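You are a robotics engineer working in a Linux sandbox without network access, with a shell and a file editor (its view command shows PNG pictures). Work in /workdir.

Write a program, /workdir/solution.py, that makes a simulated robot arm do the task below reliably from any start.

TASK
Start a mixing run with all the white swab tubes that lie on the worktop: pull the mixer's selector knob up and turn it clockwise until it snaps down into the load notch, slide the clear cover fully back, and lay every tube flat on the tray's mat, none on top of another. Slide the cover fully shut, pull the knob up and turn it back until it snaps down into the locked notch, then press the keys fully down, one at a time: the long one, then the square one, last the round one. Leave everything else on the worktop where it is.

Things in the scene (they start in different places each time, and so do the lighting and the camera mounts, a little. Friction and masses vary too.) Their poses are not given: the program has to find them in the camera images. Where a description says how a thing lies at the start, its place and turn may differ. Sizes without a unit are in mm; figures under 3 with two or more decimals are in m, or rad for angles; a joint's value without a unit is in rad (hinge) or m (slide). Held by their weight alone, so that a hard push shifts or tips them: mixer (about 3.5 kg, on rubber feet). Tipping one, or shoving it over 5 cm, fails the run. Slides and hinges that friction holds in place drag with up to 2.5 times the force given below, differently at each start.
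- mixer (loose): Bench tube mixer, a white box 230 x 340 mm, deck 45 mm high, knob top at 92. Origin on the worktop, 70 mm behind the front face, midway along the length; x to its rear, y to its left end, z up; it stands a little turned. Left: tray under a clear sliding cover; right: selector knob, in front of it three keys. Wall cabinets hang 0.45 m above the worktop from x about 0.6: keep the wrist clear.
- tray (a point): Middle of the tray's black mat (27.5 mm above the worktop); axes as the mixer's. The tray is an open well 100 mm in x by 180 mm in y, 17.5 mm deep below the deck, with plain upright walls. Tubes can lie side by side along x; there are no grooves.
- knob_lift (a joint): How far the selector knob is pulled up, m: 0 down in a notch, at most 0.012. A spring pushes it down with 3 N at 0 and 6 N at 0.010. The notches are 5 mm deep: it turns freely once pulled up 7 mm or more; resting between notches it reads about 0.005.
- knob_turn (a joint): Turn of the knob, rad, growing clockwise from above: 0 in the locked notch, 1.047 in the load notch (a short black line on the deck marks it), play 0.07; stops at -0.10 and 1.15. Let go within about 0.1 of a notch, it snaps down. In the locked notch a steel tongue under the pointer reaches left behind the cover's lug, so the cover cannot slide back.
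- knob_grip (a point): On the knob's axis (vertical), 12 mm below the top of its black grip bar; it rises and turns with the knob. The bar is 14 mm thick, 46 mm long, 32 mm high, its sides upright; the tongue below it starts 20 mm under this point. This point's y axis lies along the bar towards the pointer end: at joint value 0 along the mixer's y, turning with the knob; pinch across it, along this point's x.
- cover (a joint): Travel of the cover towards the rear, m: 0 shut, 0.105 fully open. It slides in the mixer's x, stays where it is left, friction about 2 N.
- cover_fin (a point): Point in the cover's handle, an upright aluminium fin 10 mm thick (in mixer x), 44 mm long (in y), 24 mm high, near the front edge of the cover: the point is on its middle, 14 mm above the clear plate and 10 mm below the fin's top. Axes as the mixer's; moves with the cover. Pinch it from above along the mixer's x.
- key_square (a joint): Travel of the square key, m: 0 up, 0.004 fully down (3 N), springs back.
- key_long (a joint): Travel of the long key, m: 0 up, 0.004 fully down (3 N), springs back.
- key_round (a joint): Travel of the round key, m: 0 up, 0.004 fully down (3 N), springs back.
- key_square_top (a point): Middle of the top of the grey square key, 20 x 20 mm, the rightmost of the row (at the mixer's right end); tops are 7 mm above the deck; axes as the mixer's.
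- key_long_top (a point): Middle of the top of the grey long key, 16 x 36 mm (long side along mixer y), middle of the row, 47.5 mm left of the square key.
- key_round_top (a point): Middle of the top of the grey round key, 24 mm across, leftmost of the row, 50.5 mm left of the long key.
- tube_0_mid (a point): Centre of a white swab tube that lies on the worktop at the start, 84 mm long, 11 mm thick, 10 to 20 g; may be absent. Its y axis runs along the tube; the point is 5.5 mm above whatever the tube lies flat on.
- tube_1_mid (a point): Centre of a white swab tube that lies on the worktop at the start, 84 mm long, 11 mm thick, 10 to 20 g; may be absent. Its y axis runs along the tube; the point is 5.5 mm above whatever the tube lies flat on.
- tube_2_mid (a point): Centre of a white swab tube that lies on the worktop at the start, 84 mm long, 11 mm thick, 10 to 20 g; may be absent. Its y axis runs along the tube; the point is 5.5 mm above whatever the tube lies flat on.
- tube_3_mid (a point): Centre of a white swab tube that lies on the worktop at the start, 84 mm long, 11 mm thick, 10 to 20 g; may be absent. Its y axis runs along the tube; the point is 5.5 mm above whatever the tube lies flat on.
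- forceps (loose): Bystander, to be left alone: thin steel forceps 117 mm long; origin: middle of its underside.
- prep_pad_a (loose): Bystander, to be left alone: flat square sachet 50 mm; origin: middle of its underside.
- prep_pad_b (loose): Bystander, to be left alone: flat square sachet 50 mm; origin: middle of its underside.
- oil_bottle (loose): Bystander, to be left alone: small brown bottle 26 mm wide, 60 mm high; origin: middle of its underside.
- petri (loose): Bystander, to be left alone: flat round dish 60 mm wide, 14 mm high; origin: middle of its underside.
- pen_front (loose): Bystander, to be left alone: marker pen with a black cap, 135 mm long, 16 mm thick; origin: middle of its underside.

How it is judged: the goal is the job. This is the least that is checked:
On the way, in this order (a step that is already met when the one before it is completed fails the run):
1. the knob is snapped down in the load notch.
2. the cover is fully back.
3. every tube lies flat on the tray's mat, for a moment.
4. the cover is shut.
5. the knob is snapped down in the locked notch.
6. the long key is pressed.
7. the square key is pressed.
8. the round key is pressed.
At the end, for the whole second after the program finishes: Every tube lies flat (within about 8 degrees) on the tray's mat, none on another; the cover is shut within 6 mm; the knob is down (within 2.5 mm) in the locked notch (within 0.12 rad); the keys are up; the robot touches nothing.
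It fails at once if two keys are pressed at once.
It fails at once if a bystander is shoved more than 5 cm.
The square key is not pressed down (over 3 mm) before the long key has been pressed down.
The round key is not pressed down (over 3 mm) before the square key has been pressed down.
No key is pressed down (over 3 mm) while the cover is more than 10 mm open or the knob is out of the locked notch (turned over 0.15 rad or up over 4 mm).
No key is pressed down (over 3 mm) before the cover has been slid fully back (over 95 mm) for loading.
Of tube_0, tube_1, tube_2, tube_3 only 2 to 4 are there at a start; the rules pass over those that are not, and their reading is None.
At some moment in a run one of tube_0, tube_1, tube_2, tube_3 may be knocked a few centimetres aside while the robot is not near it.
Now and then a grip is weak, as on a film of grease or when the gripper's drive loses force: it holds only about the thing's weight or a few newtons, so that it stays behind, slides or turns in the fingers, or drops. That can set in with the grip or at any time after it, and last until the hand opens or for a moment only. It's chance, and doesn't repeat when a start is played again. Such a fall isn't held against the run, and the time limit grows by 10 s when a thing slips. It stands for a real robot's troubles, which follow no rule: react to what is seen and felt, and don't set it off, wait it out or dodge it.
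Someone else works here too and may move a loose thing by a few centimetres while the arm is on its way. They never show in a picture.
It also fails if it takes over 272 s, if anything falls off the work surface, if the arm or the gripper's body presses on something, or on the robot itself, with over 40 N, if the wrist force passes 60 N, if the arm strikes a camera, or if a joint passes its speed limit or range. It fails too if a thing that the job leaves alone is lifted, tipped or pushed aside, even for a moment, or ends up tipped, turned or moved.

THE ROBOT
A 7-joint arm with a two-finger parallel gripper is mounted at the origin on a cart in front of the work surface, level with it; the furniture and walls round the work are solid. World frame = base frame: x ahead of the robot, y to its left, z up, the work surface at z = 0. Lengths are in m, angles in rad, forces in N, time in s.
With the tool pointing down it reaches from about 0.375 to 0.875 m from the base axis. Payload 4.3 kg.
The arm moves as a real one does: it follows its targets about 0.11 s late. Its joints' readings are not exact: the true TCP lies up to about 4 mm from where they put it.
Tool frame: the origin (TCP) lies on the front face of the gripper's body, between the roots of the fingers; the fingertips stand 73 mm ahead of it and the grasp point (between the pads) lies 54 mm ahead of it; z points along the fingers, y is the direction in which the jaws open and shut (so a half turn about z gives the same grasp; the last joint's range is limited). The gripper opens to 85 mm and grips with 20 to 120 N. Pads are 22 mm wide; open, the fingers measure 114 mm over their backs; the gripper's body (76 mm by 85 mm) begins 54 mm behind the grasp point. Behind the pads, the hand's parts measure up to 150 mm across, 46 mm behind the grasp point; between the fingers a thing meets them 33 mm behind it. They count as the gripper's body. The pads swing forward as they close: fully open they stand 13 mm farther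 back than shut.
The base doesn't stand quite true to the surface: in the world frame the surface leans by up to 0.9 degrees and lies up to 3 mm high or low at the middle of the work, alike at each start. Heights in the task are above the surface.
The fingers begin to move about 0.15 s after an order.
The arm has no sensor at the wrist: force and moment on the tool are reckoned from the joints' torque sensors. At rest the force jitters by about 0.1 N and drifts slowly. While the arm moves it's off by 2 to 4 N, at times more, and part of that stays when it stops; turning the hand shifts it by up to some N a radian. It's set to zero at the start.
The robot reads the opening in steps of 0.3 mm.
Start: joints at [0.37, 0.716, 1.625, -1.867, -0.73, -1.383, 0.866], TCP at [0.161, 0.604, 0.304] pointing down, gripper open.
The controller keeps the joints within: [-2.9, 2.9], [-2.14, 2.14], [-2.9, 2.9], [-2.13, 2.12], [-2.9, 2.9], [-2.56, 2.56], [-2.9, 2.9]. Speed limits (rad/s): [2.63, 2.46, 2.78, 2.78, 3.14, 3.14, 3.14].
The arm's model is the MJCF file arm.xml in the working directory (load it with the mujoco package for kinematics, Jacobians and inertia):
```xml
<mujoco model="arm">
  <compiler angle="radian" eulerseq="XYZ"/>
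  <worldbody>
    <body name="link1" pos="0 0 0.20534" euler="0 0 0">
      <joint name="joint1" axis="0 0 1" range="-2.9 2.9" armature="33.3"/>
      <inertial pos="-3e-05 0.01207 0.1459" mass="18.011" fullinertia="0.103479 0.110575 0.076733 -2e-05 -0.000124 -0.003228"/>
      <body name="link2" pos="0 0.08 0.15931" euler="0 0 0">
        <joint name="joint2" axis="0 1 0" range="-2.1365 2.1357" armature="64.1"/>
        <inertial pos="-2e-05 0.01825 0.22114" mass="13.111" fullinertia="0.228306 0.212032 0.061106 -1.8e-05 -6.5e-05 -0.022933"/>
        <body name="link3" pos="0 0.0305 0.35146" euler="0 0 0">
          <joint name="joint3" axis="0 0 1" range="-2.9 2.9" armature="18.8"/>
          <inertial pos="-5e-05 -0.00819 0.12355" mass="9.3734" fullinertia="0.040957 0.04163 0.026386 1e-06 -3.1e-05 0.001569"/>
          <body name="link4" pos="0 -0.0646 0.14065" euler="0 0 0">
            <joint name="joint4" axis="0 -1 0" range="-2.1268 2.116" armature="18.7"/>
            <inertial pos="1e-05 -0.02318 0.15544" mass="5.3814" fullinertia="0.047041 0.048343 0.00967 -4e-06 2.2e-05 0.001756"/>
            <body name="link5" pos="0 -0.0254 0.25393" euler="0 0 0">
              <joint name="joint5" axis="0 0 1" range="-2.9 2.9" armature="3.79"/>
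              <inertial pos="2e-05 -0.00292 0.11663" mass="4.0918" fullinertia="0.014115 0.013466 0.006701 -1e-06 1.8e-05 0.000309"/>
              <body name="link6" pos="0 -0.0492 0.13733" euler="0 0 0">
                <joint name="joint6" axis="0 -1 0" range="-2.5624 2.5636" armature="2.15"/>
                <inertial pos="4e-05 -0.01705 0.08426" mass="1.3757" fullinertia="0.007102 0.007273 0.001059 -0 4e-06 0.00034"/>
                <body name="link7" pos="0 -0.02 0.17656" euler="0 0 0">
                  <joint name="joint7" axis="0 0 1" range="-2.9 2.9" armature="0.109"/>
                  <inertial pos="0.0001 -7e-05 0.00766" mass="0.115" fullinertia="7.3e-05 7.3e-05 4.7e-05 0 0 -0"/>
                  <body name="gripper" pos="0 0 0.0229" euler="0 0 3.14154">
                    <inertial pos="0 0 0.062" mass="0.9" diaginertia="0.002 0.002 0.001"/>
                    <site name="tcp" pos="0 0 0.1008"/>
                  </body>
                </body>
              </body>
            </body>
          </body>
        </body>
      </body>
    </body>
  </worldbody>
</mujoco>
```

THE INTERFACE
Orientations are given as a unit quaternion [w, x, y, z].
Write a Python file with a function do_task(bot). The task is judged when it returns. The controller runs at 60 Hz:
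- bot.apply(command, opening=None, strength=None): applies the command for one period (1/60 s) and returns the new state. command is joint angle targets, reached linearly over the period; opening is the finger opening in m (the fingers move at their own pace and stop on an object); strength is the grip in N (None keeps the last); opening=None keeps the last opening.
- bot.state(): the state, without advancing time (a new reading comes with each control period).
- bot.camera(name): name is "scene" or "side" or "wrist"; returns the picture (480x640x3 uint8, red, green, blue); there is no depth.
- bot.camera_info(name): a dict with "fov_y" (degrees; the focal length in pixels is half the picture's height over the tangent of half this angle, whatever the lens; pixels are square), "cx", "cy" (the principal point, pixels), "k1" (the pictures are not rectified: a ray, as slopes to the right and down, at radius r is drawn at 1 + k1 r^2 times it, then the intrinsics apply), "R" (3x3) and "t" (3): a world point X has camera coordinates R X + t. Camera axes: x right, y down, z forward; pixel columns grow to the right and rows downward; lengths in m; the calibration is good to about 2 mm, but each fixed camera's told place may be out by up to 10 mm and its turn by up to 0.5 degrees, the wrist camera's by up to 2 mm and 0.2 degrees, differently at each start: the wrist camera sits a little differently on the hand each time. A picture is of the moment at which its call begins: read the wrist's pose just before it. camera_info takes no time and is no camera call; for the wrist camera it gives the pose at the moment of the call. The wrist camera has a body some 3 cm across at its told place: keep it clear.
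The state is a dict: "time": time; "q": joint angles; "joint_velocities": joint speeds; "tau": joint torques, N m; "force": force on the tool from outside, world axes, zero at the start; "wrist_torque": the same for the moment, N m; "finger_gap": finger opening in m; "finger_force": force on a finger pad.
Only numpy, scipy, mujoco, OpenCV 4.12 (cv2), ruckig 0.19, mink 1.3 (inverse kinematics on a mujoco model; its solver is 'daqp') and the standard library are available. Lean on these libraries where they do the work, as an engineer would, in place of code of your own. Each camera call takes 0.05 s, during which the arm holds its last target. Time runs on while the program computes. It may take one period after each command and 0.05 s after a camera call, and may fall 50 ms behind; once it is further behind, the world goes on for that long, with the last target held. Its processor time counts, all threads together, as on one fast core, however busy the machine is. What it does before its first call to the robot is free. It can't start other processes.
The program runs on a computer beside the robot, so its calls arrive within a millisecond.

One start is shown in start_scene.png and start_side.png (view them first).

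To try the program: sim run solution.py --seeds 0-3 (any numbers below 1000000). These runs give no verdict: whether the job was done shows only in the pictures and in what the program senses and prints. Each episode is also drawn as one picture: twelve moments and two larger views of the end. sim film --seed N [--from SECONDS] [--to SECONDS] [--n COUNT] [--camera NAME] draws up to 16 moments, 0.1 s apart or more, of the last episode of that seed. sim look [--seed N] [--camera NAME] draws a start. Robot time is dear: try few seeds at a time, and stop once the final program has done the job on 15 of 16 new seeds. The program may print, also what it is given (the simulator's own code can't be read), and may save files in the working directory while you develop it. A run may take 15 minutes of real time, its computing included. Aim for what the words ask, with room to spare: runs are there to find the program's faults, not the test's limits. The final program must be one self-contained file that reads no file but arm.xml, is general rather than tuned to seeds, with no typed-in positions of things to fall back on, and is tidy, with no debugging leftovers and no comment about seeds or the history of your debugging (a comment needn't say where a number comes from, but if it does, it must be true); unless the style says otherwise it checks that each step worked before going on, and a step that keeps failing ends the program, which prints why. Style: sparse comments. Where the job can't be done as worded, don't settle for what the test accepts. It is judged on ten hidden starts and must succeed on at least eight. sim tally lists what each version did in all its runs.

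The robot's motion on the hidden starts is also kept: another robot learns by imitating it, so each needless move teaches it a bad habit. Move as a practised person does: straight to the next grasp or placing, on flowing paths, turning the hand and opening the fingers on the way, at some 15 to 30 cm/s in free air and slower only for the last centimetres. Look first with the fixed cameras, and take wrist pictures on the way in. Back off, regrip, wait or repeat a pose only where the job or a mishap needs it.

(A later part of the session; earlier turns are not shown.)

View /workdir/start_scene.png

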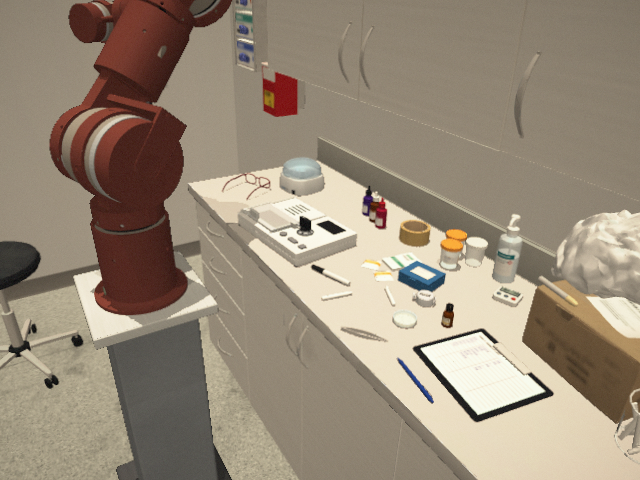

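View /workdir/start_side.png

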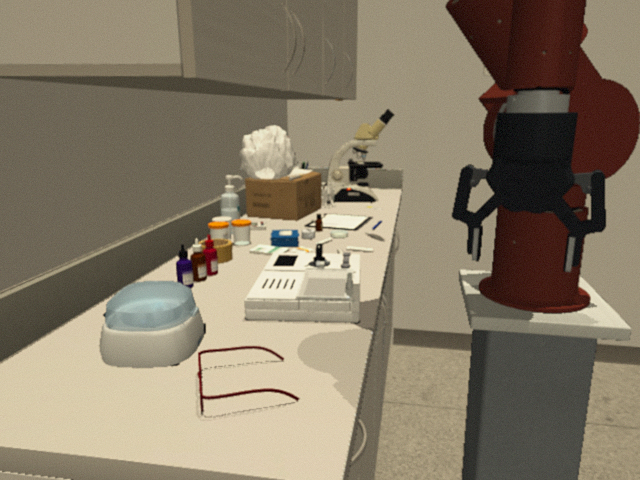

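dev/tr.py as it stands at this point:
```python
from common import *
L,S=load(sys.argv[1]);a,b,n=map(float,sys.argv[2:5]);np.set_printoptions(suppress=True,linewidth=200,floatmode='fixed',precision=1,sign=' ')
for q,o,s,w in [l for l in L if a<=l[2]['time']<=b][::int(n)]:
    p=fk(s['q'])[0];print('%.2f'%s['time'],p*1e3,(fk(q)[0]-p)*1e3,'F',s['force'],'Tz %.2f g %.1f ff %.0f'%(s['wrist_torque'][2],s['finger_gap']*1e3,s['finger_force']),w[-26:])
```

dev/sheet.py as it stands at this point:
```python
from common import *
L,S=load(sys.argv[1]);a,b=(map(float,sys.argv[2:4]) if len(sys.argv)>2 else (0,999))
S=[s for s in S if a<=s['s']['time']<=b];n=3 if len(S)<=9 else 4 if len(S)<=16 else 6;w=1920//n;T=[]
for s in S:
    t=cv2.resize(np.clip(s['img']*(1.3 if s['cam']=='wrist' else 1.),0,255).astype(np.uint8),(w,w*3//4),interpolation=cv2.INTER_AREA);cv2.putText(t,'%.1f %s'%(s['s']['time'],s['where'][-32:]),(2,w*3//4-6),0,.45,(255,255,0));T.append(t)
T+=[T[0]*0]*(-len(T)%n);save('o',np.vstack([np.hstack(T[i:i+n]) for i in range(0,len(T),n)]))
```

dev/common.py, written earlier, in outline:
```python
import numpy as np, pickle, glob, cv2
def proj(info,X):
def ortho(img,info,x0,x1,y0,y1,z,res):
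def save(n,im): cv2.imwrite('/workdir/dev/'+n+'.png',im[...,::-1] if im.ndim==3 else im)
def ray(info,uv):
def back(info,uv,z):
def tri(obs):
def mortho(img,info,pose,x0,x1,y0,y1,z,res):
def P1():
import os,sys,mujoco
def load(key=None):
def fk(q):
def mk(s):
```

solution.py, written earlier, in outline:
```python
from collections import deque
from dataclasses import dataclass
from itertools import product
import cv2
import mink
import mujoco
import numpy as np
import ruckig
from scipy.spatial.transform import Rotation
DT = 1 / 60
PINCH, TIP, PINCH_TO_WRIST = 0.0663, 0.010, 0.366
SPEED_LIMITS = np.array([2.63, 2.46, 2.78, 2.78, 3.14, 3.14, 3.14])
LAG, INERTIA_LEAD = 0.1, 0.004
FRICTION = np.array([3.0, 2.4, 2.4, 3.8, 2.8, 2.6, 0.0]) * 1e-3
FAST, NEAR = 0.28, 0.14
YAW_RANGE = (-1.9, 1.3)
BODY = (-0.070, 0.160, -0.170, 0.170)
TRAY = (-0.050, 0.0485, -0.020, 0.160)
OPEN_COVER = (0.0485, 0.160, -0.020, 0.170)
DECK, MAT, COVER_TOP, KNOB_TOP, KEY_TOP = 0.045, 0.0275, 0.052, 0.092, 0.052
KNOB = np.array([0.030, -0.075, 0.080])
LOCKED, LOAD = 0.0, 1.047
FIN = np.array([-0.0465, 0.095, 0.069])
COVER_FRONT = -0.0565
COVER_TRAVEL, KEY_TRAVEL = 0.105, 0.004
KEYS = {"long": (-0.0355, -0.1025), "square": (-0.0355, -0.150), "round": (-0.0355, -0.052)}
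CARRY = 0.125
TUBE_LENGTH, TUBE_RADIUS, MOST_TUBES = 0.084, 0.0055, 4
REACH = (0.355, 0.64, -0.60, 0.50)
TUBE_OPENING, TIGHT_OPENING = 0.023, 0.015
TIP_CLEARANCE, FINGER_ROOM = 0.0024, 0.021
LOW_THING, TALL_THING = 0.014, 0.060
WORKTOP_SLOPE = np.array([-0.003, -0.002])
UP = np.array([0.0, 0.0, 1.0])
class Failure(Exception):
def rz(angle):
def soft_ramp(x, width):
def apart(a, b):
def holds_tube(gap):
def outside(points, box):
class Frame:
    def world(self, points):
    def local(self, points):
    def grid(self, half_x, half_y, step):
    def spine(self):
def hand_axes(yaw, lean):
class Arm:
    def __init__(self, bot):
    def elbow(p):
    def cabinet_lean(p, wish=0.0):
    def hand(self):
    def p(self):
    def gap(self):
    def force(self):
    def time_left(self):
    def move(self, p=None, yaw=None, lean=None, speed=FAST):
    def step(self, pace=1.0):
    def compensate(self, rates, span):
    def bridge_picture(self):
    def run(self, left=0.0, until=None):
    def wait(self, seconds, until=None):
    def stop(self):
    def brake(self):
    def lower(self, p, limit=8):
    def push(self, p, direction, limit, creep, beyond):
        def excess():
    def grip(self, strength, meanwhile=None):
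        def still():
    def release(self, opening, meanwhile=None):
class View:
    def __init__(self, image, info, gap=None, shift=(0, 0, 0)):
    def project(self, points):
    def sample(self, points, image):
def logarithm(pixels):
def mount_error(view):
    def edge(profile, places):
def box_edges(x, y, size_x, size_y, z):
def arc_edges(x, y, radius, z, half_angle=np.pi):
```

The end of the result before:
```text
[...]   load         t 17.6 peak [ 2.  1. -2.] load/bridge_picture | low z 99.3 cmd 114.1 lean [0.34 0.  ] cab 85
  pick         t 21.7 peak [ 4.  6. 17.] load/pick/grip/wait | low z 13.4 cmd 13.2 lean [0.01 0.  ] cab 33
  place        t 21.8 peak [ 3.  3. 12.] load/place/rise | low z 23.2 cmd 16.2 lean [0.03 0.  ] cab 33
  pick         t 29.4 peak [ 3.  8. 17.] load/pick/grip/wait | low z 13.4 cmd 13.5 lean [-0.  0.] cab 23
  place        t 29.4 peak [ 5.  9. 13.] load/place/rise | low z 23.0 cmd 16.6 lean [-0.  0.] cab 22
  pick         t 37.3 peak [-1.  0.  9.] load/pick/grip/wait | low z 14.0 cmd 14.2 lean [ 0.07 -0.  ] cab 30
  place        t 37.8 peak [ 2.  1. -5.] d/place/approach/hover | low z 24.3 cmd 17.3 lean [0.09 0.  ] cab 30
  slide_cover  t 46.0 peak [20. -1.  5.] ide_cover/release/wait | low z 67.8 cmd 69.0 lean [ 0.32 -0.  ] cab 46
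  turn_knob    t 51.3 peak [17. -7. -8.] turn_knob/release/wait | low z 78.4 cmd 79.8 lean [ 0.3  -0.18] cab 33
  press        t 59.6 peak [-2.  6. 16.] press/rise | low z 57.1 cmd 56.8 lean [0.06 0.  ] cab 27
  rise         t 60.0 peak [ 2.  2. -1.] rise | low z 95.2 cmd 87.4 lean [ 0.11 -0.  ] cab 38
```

```bash
cd /workdir/dev && python tr.py 4804404 8.2 13.2 4; python sheet.py 4804404 7 18; python - <<'EOF'
from common import *
import solution as X
L,S=load('4804404')
for s in S:
    if s['cam']=='wrist' and 'slide_cover' in s['where']:
        v=mk(s);m=X.fit_mixer(v,X.Frame(*s['mixer']),s['open']);print(round(s['s']['time'],1),s['open'],m and (m.p.round(4),round(m.yaw,3),X.read_cover(v,m)))
EOF
```

View /workdir/dev/o.png

```text
8.21 [ 500.4  177.3  104.2] [-0.4 -0.5 -9.9] F [ 3.1  2.3  0.5] Tz 0.31 g 34.1 ff 0 slide_cover/lower
8.28 [ 500.4  176.1   97.5] [-0.5  0.7 -9.6] F [ 2.7  2.2  1.0] Tz 0.28 g 34.1 ff 0 slide_cover/lower
8.34 [ 500.1  175.2   90.4] [-0.3  1.6 -8.5] F [ 1.7  1.7  1.0] Tz 0.22 g 34.1 ff 0 slide_cover/lower
8.41 [ 499.8  175.0   83.6] [ 0.0  1.9 -6.6] F [ 2.6  1.6  0.6] Tz 0.26 g 34.1 ff 0 slide_cover/lower
8.47 [ 499.4  175.4   77.5] [ 0.5  1.7 -4.3] F [ 1.9  1.1  0.2] Tz 0.16 g 34.1 ff 0 slide_cover/lower
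8.54 [ 498.8  175.7   72.6] [ 1.2  1.2 -1.8] F [ 2.7  1.3 -0.2] Tz 0.21 g 34.1 ff 0 slide_cover/lower
8.61 [ 498.5  175.8   69.6] [ 1.6  0.9 -0.3] F [ 2.5  0.2 -0.3] Tz 0.14 g 34.1 ff 0 slide_cover/lower
8.68 [ 498.8  176.0   68.4] [ 1.6  0.7  0.5] F [ 2.4 -0.3  0.1] Tz 0.09 g 34.1 ff 0 slide_cover/wait
8.74 [ 499.3  176.4   68.4] [ 1.1  0.4  0.7] F [ 2.3 -0.5 -0.3] Tz 0.04 g 34.1 ff 0 slide_cover/wait
8.81 [ 499.4  176.4   68.4] [ 0.9  0.2  0.7] F [ 2.0 -0.9 -0.2] Tz 0.04 g 28.0 ff 0 slide_cover/wait
8.88 [ 499.4  176.5   68.4] [ 0.8  0.2  0.7] F [ 2.2 -0.9 -0.2] Tz 0.04 g 18.7 ff 0 slide_cover/wait
8.94 [ 499.4  176.4   68.4] [ 2.1  0.9  0.9] F [ 0.5 -0.8 -0.7] Tz 0.02 g 18.0 ff 1 slide_cover/push
9.01 [ 499.7  176.4   68.6] [ 3.9  1.3  1.4] F [-1.4 -0.6 -3.4] Tz 0.04 g 18.0 ff 1 slide_cover/push
9.07 [ 501.1  176.8   69.2] [ 5.2  1.3  1.4] F [-1.6 -2.6 -4.1] Tz -0.08 g 18.0 ff 2 slide_cover/push
9.14 [ 503.9  177.5   70.0] [ 6.7  0.8  0.7] F [-1.6 -2.2 -3.3] Tz -0.06 g 18.0 ff 2 slide_cover/push
9.21 [ 507.7  178.3   70.7] [ 8.4 -0.1 -0.2] F [-2.9 -1.3 -2.4] Tz -0.03 g 18.0 ff 2 slide_cover/push
9.28 [ 513.0  179.0   71.1] [ 9.9 -0.8 -0.8] F [-3.4 -2.6 -3.6] Tz -0.15 g 18.0 ff 2 slide_cover/push
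9.34 [ 519.9  179.8   71.2] [11.1 -1.4 -1.0] F [-3.5 -3.8 -2.0] Tz -0.21 g 18.0 ff 2 slide_cover/push
9.41 [ 527.6  180.5   71.0] [12.6 -1.7 -0.9] F [-3.7 -1.7  0.8] Tz -0.09 g 18.0 ff 2 slide_cover/push
9.47 [ 535.9  181.0   70.6] [13.6 -1.7 -0.6] F [-3.0  0.3  4.8] Tz 0.02 g 18.0 ff 2 slide_cover/push
9.54 [ 545.0  181.6   70.4] [14.1 -2.0 -0.4] F [-3.7  0.8  3.7] Tz 0.03 g 18.0 ff 2 slide_cover/push
9.61 [ 554.4  182.2   70.3] [14.2 -2.2 -0.3] F [-2.6  1.1  2.9] Tz 0.04 g 18.0 ff 2 slide_cover/push
9.68 [ 563.7  182.8   70.2] [13.3 -2.4 -0.3] F [-1.4  3.0  2.2] Tz 0.23 g 18.0 ff 2 slide_cover/push
9.74 [ 572.8  183.5   70.2] [11.4 -2.9 -1.2] F [-2.4  0.8  0.6] Tz 0.03 g 18.0 ff 2 slide_cover/push
9.81 [ 581.0  184.3   70.1] [ 9.2 -2.2 -2.9] F [-1.0 -1.4  2.5] Tz -0.04 g 18.0 ff 2 slide_cover/push
9.88 [ 588.3  184.9   70.1] [ 8.2 -0.6 -0.9] F [-2.2 -1.5  1.7] Tz -0.08 g 18.0 ff 2 slide_cover/push
9.94 [ 594.9  185.4   70.5] [ 4.9 -0.8 -1.4] F [-2.1 -1.0 -3.7] Tz 0.00 g 18.0 ff 2 slide_cover/push
10.01 [ 599.8  186.6   71.4] [ 2.8 -1.9 -2.2] F [-1.9 -2.3 -3.5] Tz -0.11 g 18.0 ff 2 slide_cover/push
10.07 [ 603.0  187.0   71.9] [ 1.6 -2.1 -2.8] F [-2.4  1.3 -4.4] Tz 0.12 g 18.0 ff 1 slide_cover/push
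10.14 [ 604.9  186.7   72.0] [-0.7  0.5  0.2] F [-6.4  1.9 -5.4] Tz 0.12 g 18.0 ff 3 slide_cover/release/wait
10.21 [ 605.0  186.9   71.9] [-0.8  0.3  0.3] F [-6.3 -1.9 -3.9] Tz -0.04 g 18.0 ff 4 slide_cover/release/wait
10.28 [ 604.6  188.4   72.0] [-0.4 -1.2  0.2] F [-0.3  0.0 -0.5] Tz 0.00 g 21.6 ff 0 slide_cover/release/wait
10.34 [ 604.6  189.2   72.3] [-0.4 -2.1  0.5] F [ 0.6 -0.5 -0.1] Tz -0.04 g 31.2 ff 0 slide_cover/rise
10.41 [ 604.4  188.6   72.5] [-0.3 -1.5  1.9] F [ 0.2 -0.3 -0.3] Tz -0.03 g 34.1 ff 0 slide_cover/rise
10.47 [ 604.0  187.1   73.0] [ 0.1  0.1  4.4] F [ 0.6  0.4  0.4] Tz 0.07 g 34.1 ff 0 slide_cover/rise
10.54 [ 603.4  186.4   74.7] [ 0.7  0.7  7.1] F [ 0.7  0.7 -0.7] Tz 0.09 g 34.1 ff 0 slide_cover/rise
10.61 [ 603.0  187.0   78.2] [ 1.1  0.1  9.7] F [ 0.8  1.1 -1.1] Tz 0.11 g 34.1 ff 0 slide_cover/rise
10.68 [ 602.8  187.9   83.5] [ 1.2 -0.8 11.6] F [ 1.7  0.7 -1.7] Tz 0.11 g 34.1 ff 0 slide_cover/rise
10.74 [ 602.9  188.3   90.5] [ 1.0 -1.2 15.1] F [ 0.3  0.8 -2.7] Tz 0.08 g 34.1 ff 0 track_mixer/bridge_picture
10.86 [ 603.1  188.6  105.0] [-0.3 -1.2  8.1] F [ 1.3  0.1 -1.3] Tz 0.07 g 34.1 ff 0 slide_cover/hover/head
10.93 [ 603.3  189.2  112.3] [-0.2 -3.6  3.8] F [ 1.1  2.2 -1.6] Tz 0.22 g 34.1 ff 0 slide_cover/hover/head
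11.04 [ 603.3  186.7  119.6] [-1.6 -0.9 -4.4] F [ 1.8  1.4 -0.8] Tz 0.24 g 34.1 ff 0 slide_cover/lower
11.11 [ 603.0  186.3  119.7] [-1.0 -0.9 -6.7] F [ 1.9  1.8 -1.1] Tz 0.22 g 34.1 ff 0 slide_cover/lower
11.18 [ 602.2  185.3  117.3] [-0.2 -0.3 -8.1] F [ 2.0  2.0  1.0] Tz 0.26 g 34.1 ff 0 slide_cover/lower
11.24 [ 601.9  184.2  113.1] [ 0.2  0.7 -9.0] F [ 0.6  1.5  1.6] Tz 0.17 g 34.1 ff 0 slide_cover/lower
11.31 [ 602.3  183.2  107.6] [-0.1  1.7 -8.9] F [ 0.9  1.6  1.4] Tz 0.16 g 34.1 ff 0 slide_cover/lower
11.38 [ 602.3  182.1  101.0] [-0.1  2.9 -8.4] F [ 0.8  1.9  2.3] Tz 0.20 g 34.1 ff 0 slide_cover/lower
11.44 [ 601.8  181.8   93.9] [ 0.5  3.6 -7.5] F [ 1.1  1.4  1.8] Tz 0.18 g 34.1 ff 0 slide_cover/lower
11.51 [ 601.2  182.6   87.0] [ 1.2  3.1 -6.1] F [ 1.6  0.8  1.2] Tz 0.14 g 34.1 ff 0 slide_cover/lower
11.57 [ 600.8  183.5   80.7] [ 1.8  1.9 -4.2] F [ 1.5  0.7  0.0] Tz 0.12 g 34.1 ff 0 slide_cover/lower
11.64 [ 600.7  184.0   75.2] [ 2.1  1.3 -2.0] F [ 2.7  1.0 -0.4] Tz 0.21 g 34.1 ff 0 slide_cover/lower
11.71 [ 600.7  184.4   71.0] [ 2.2  1.0  0.1] F [ 3.1  0.6  0.1] Tz 0.19 g 34.1 ff 0 slide_cover/lower
11.78 [ 600.9  184.6   68.6] [ 2.1  0.8  1.4] F [ 2.9  0.9 -0.0] Tz 0.19 g 34.1 ff 0 slide_cover/wait
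11.84 [ 601.5  184.4   67.8] [ 1.6  0.8  1.9] F [ 2.9  0.9  0.2] Tz 0.20 g 34.1 ff 0 slide_cover/wait
11.91 [ 602.1  183.8   68.0] [ 0.9  1.2  1.6] F [ 2.7  0.9  0.3] Tz 0.19 g 34.1 ff 0 slide_cover/wait
11.97 [ 602.2  183.5   68.1] [ 0.6  1.5  1.5] F [ 2.9  1.0 -0.2] Tz 0.21 g 25.8 ff 0 slide_cover/wait
12.04 [ 602.1  183.9   68.1] [ 1.0  1.1  1.5] F [ 2.8  0.8 -0.2] Tz 0.20 g 18.4 ff 0 slide_cover/push
12.11 [ 602.0  184.4   68.1] [ 1.6  0.3  1.0] F [ 3.0  0.8 -0.3] Tz 0.19 g 18.0 ff 0 slide_cover/push
12.18 [ 602.2  184.6   68.2] [ 1.8  0.2  0.9] F [ 2.9  0.8 -0.4] Tz 0.20 g 18.0 ff 0 slide_cover/push
12.24 [ 602.8  184.9   68.5] [ 2.1 -0.1  0.6] F [ 2.8  1.1 -0.8] Tz 0.21 g 18.0 ff 0 slide_cover/push
12.31 [ 603.6  185.6   68.9] [ 2.4 -0.7  0.2] F [ 3.0  0.6 -0.9] Tz 0.18 g 18.0 ff 0 slide_cover/push
12.38 [ 604.7  185.6   69.4] [ 2.4 -0.5 -0.3] F [ 0.5  2.1 -1.0] Tz 0.27 g 18.0 ff 1 slide_cover/push
12.44 [ 605.8  185.6   69.7] [-0.1  0.2  0.0] F [-8.1  1.4 -6.5] Tz 0.19 g 18.0 ff 5 slide_cover/release/wait
12.51 [ 606.0  186.1   69.7] [-0.3 -0.3  0.0] F [-4.4 -6.5 -4.5] Tz -0.20 g 18.0 ff 4 slide_cover/release/wait
12.57 [ 605.9  186.4   69.7] [-0.2 -0.6  0.1] F [ 2.0  1.2 -0.6] Tz 0.19 g 21.6 ff 0 slide_cover/release/wait
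12.64 [ 605.8  186.3   69.6] [-0.1 -0.5  0.8] F [ 2.3  1.2 -0.6] Tz 0.21 g 31.2 ff 0 slide_cover/rise
12.71 [ 605.5  186.6   69.6] [ 0.2 -0.8  2.3] F [ 2.4  0.9 -0.5] Tz 0.18 g 34.1 ff 0 slide_cover/rise
12.78 [ 605.1  187.2   70.2] [ 0.5 -1.4  4.8] F [ 2.9  0.6 -0.9] Tz 0.15 g 34.1 ff 0 slide_cover/rise
12.84 [ 604.7  186.9   72.1] [ 0.9 -1.2  7.4] F [ 3.1  0.7 -1.7] Tz 0.20 g 34.1 ff 0 slide_cover/rise
12.91 [ 604.5  186.5   75.7] [ 1.1 -0.8  9.9] F [ 2.1  0.9 -2.4] Tz 0.18 g 34.1 ff 0 slide_cover/rise
12.97 [ 604.5  186.5   81.2] [ 1.0 -0.8 11.9] F [ 1.9  0.6 -1.7] Tz 0.14 g 34.1 ff 0 slide_cover/rise
13.04 [ 604.7  186.4   88.4] [ 0.7 -0.7 12.7] F [ 1.7  0.6 -2.3] Tz 0.10 g 34.1 ff 0 slide_cover/rise
13.16 [ 604.9  186.3  103.2] [-1.2 -0.1  9.2] F [ 1.9  0.7 -0.9] Tz 0.15 g 34.1 ff 0 slide_cover/hover/head
7.8 False (array([ 5.532e-01,  8.540e-02, -1.000e-04]), np.float64(0.077), None)
10.7 True (array([ 5.538e-01,  8.570e-02, -1.000e-04]), np.float64(0.07), np.float64(0.10150000000000008))
11.0 True (array([ 5.539e-01,  8.580e-02, -1.000e-04]), np.float64(0.071), None)
13.1 True (array([ 5.545e-01,  8.580e-02, -1.000e-04]), np.float64(0.069), np.float64(0.10150000000000009))
13.3 True (array([ 5.547e-01,  8.580e-02, -1.000e-04]), np.float64(0.069), None)
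15.3 True (array([ 5.552e-01,  8.600e-02, -1.000e-04]), np.float64(0.067), np.float64(0.10150000000000009))
15.5 True (array([ 0.5553,  0.086 , -0.    ]), np.float64(0.067), None)
17.6 True (array([ 0.556,  0.086, -0.   ]), np.float64(0.064), np.float64(0.10200000000000008))
42.7 True (array([0.5567, 0.0855, 0.    ]), np.float64(0.066), np.float64(0.1052500000000001))
43.2 True (array([0.5562, 0.086 , 0.    ]), np.float64(0.065), np.float64(0.10325000000000009))
46.7 False (array([ 5.567e-01,  8.510e-02, -3.000e-04]), np.float64(0.068), None)
```

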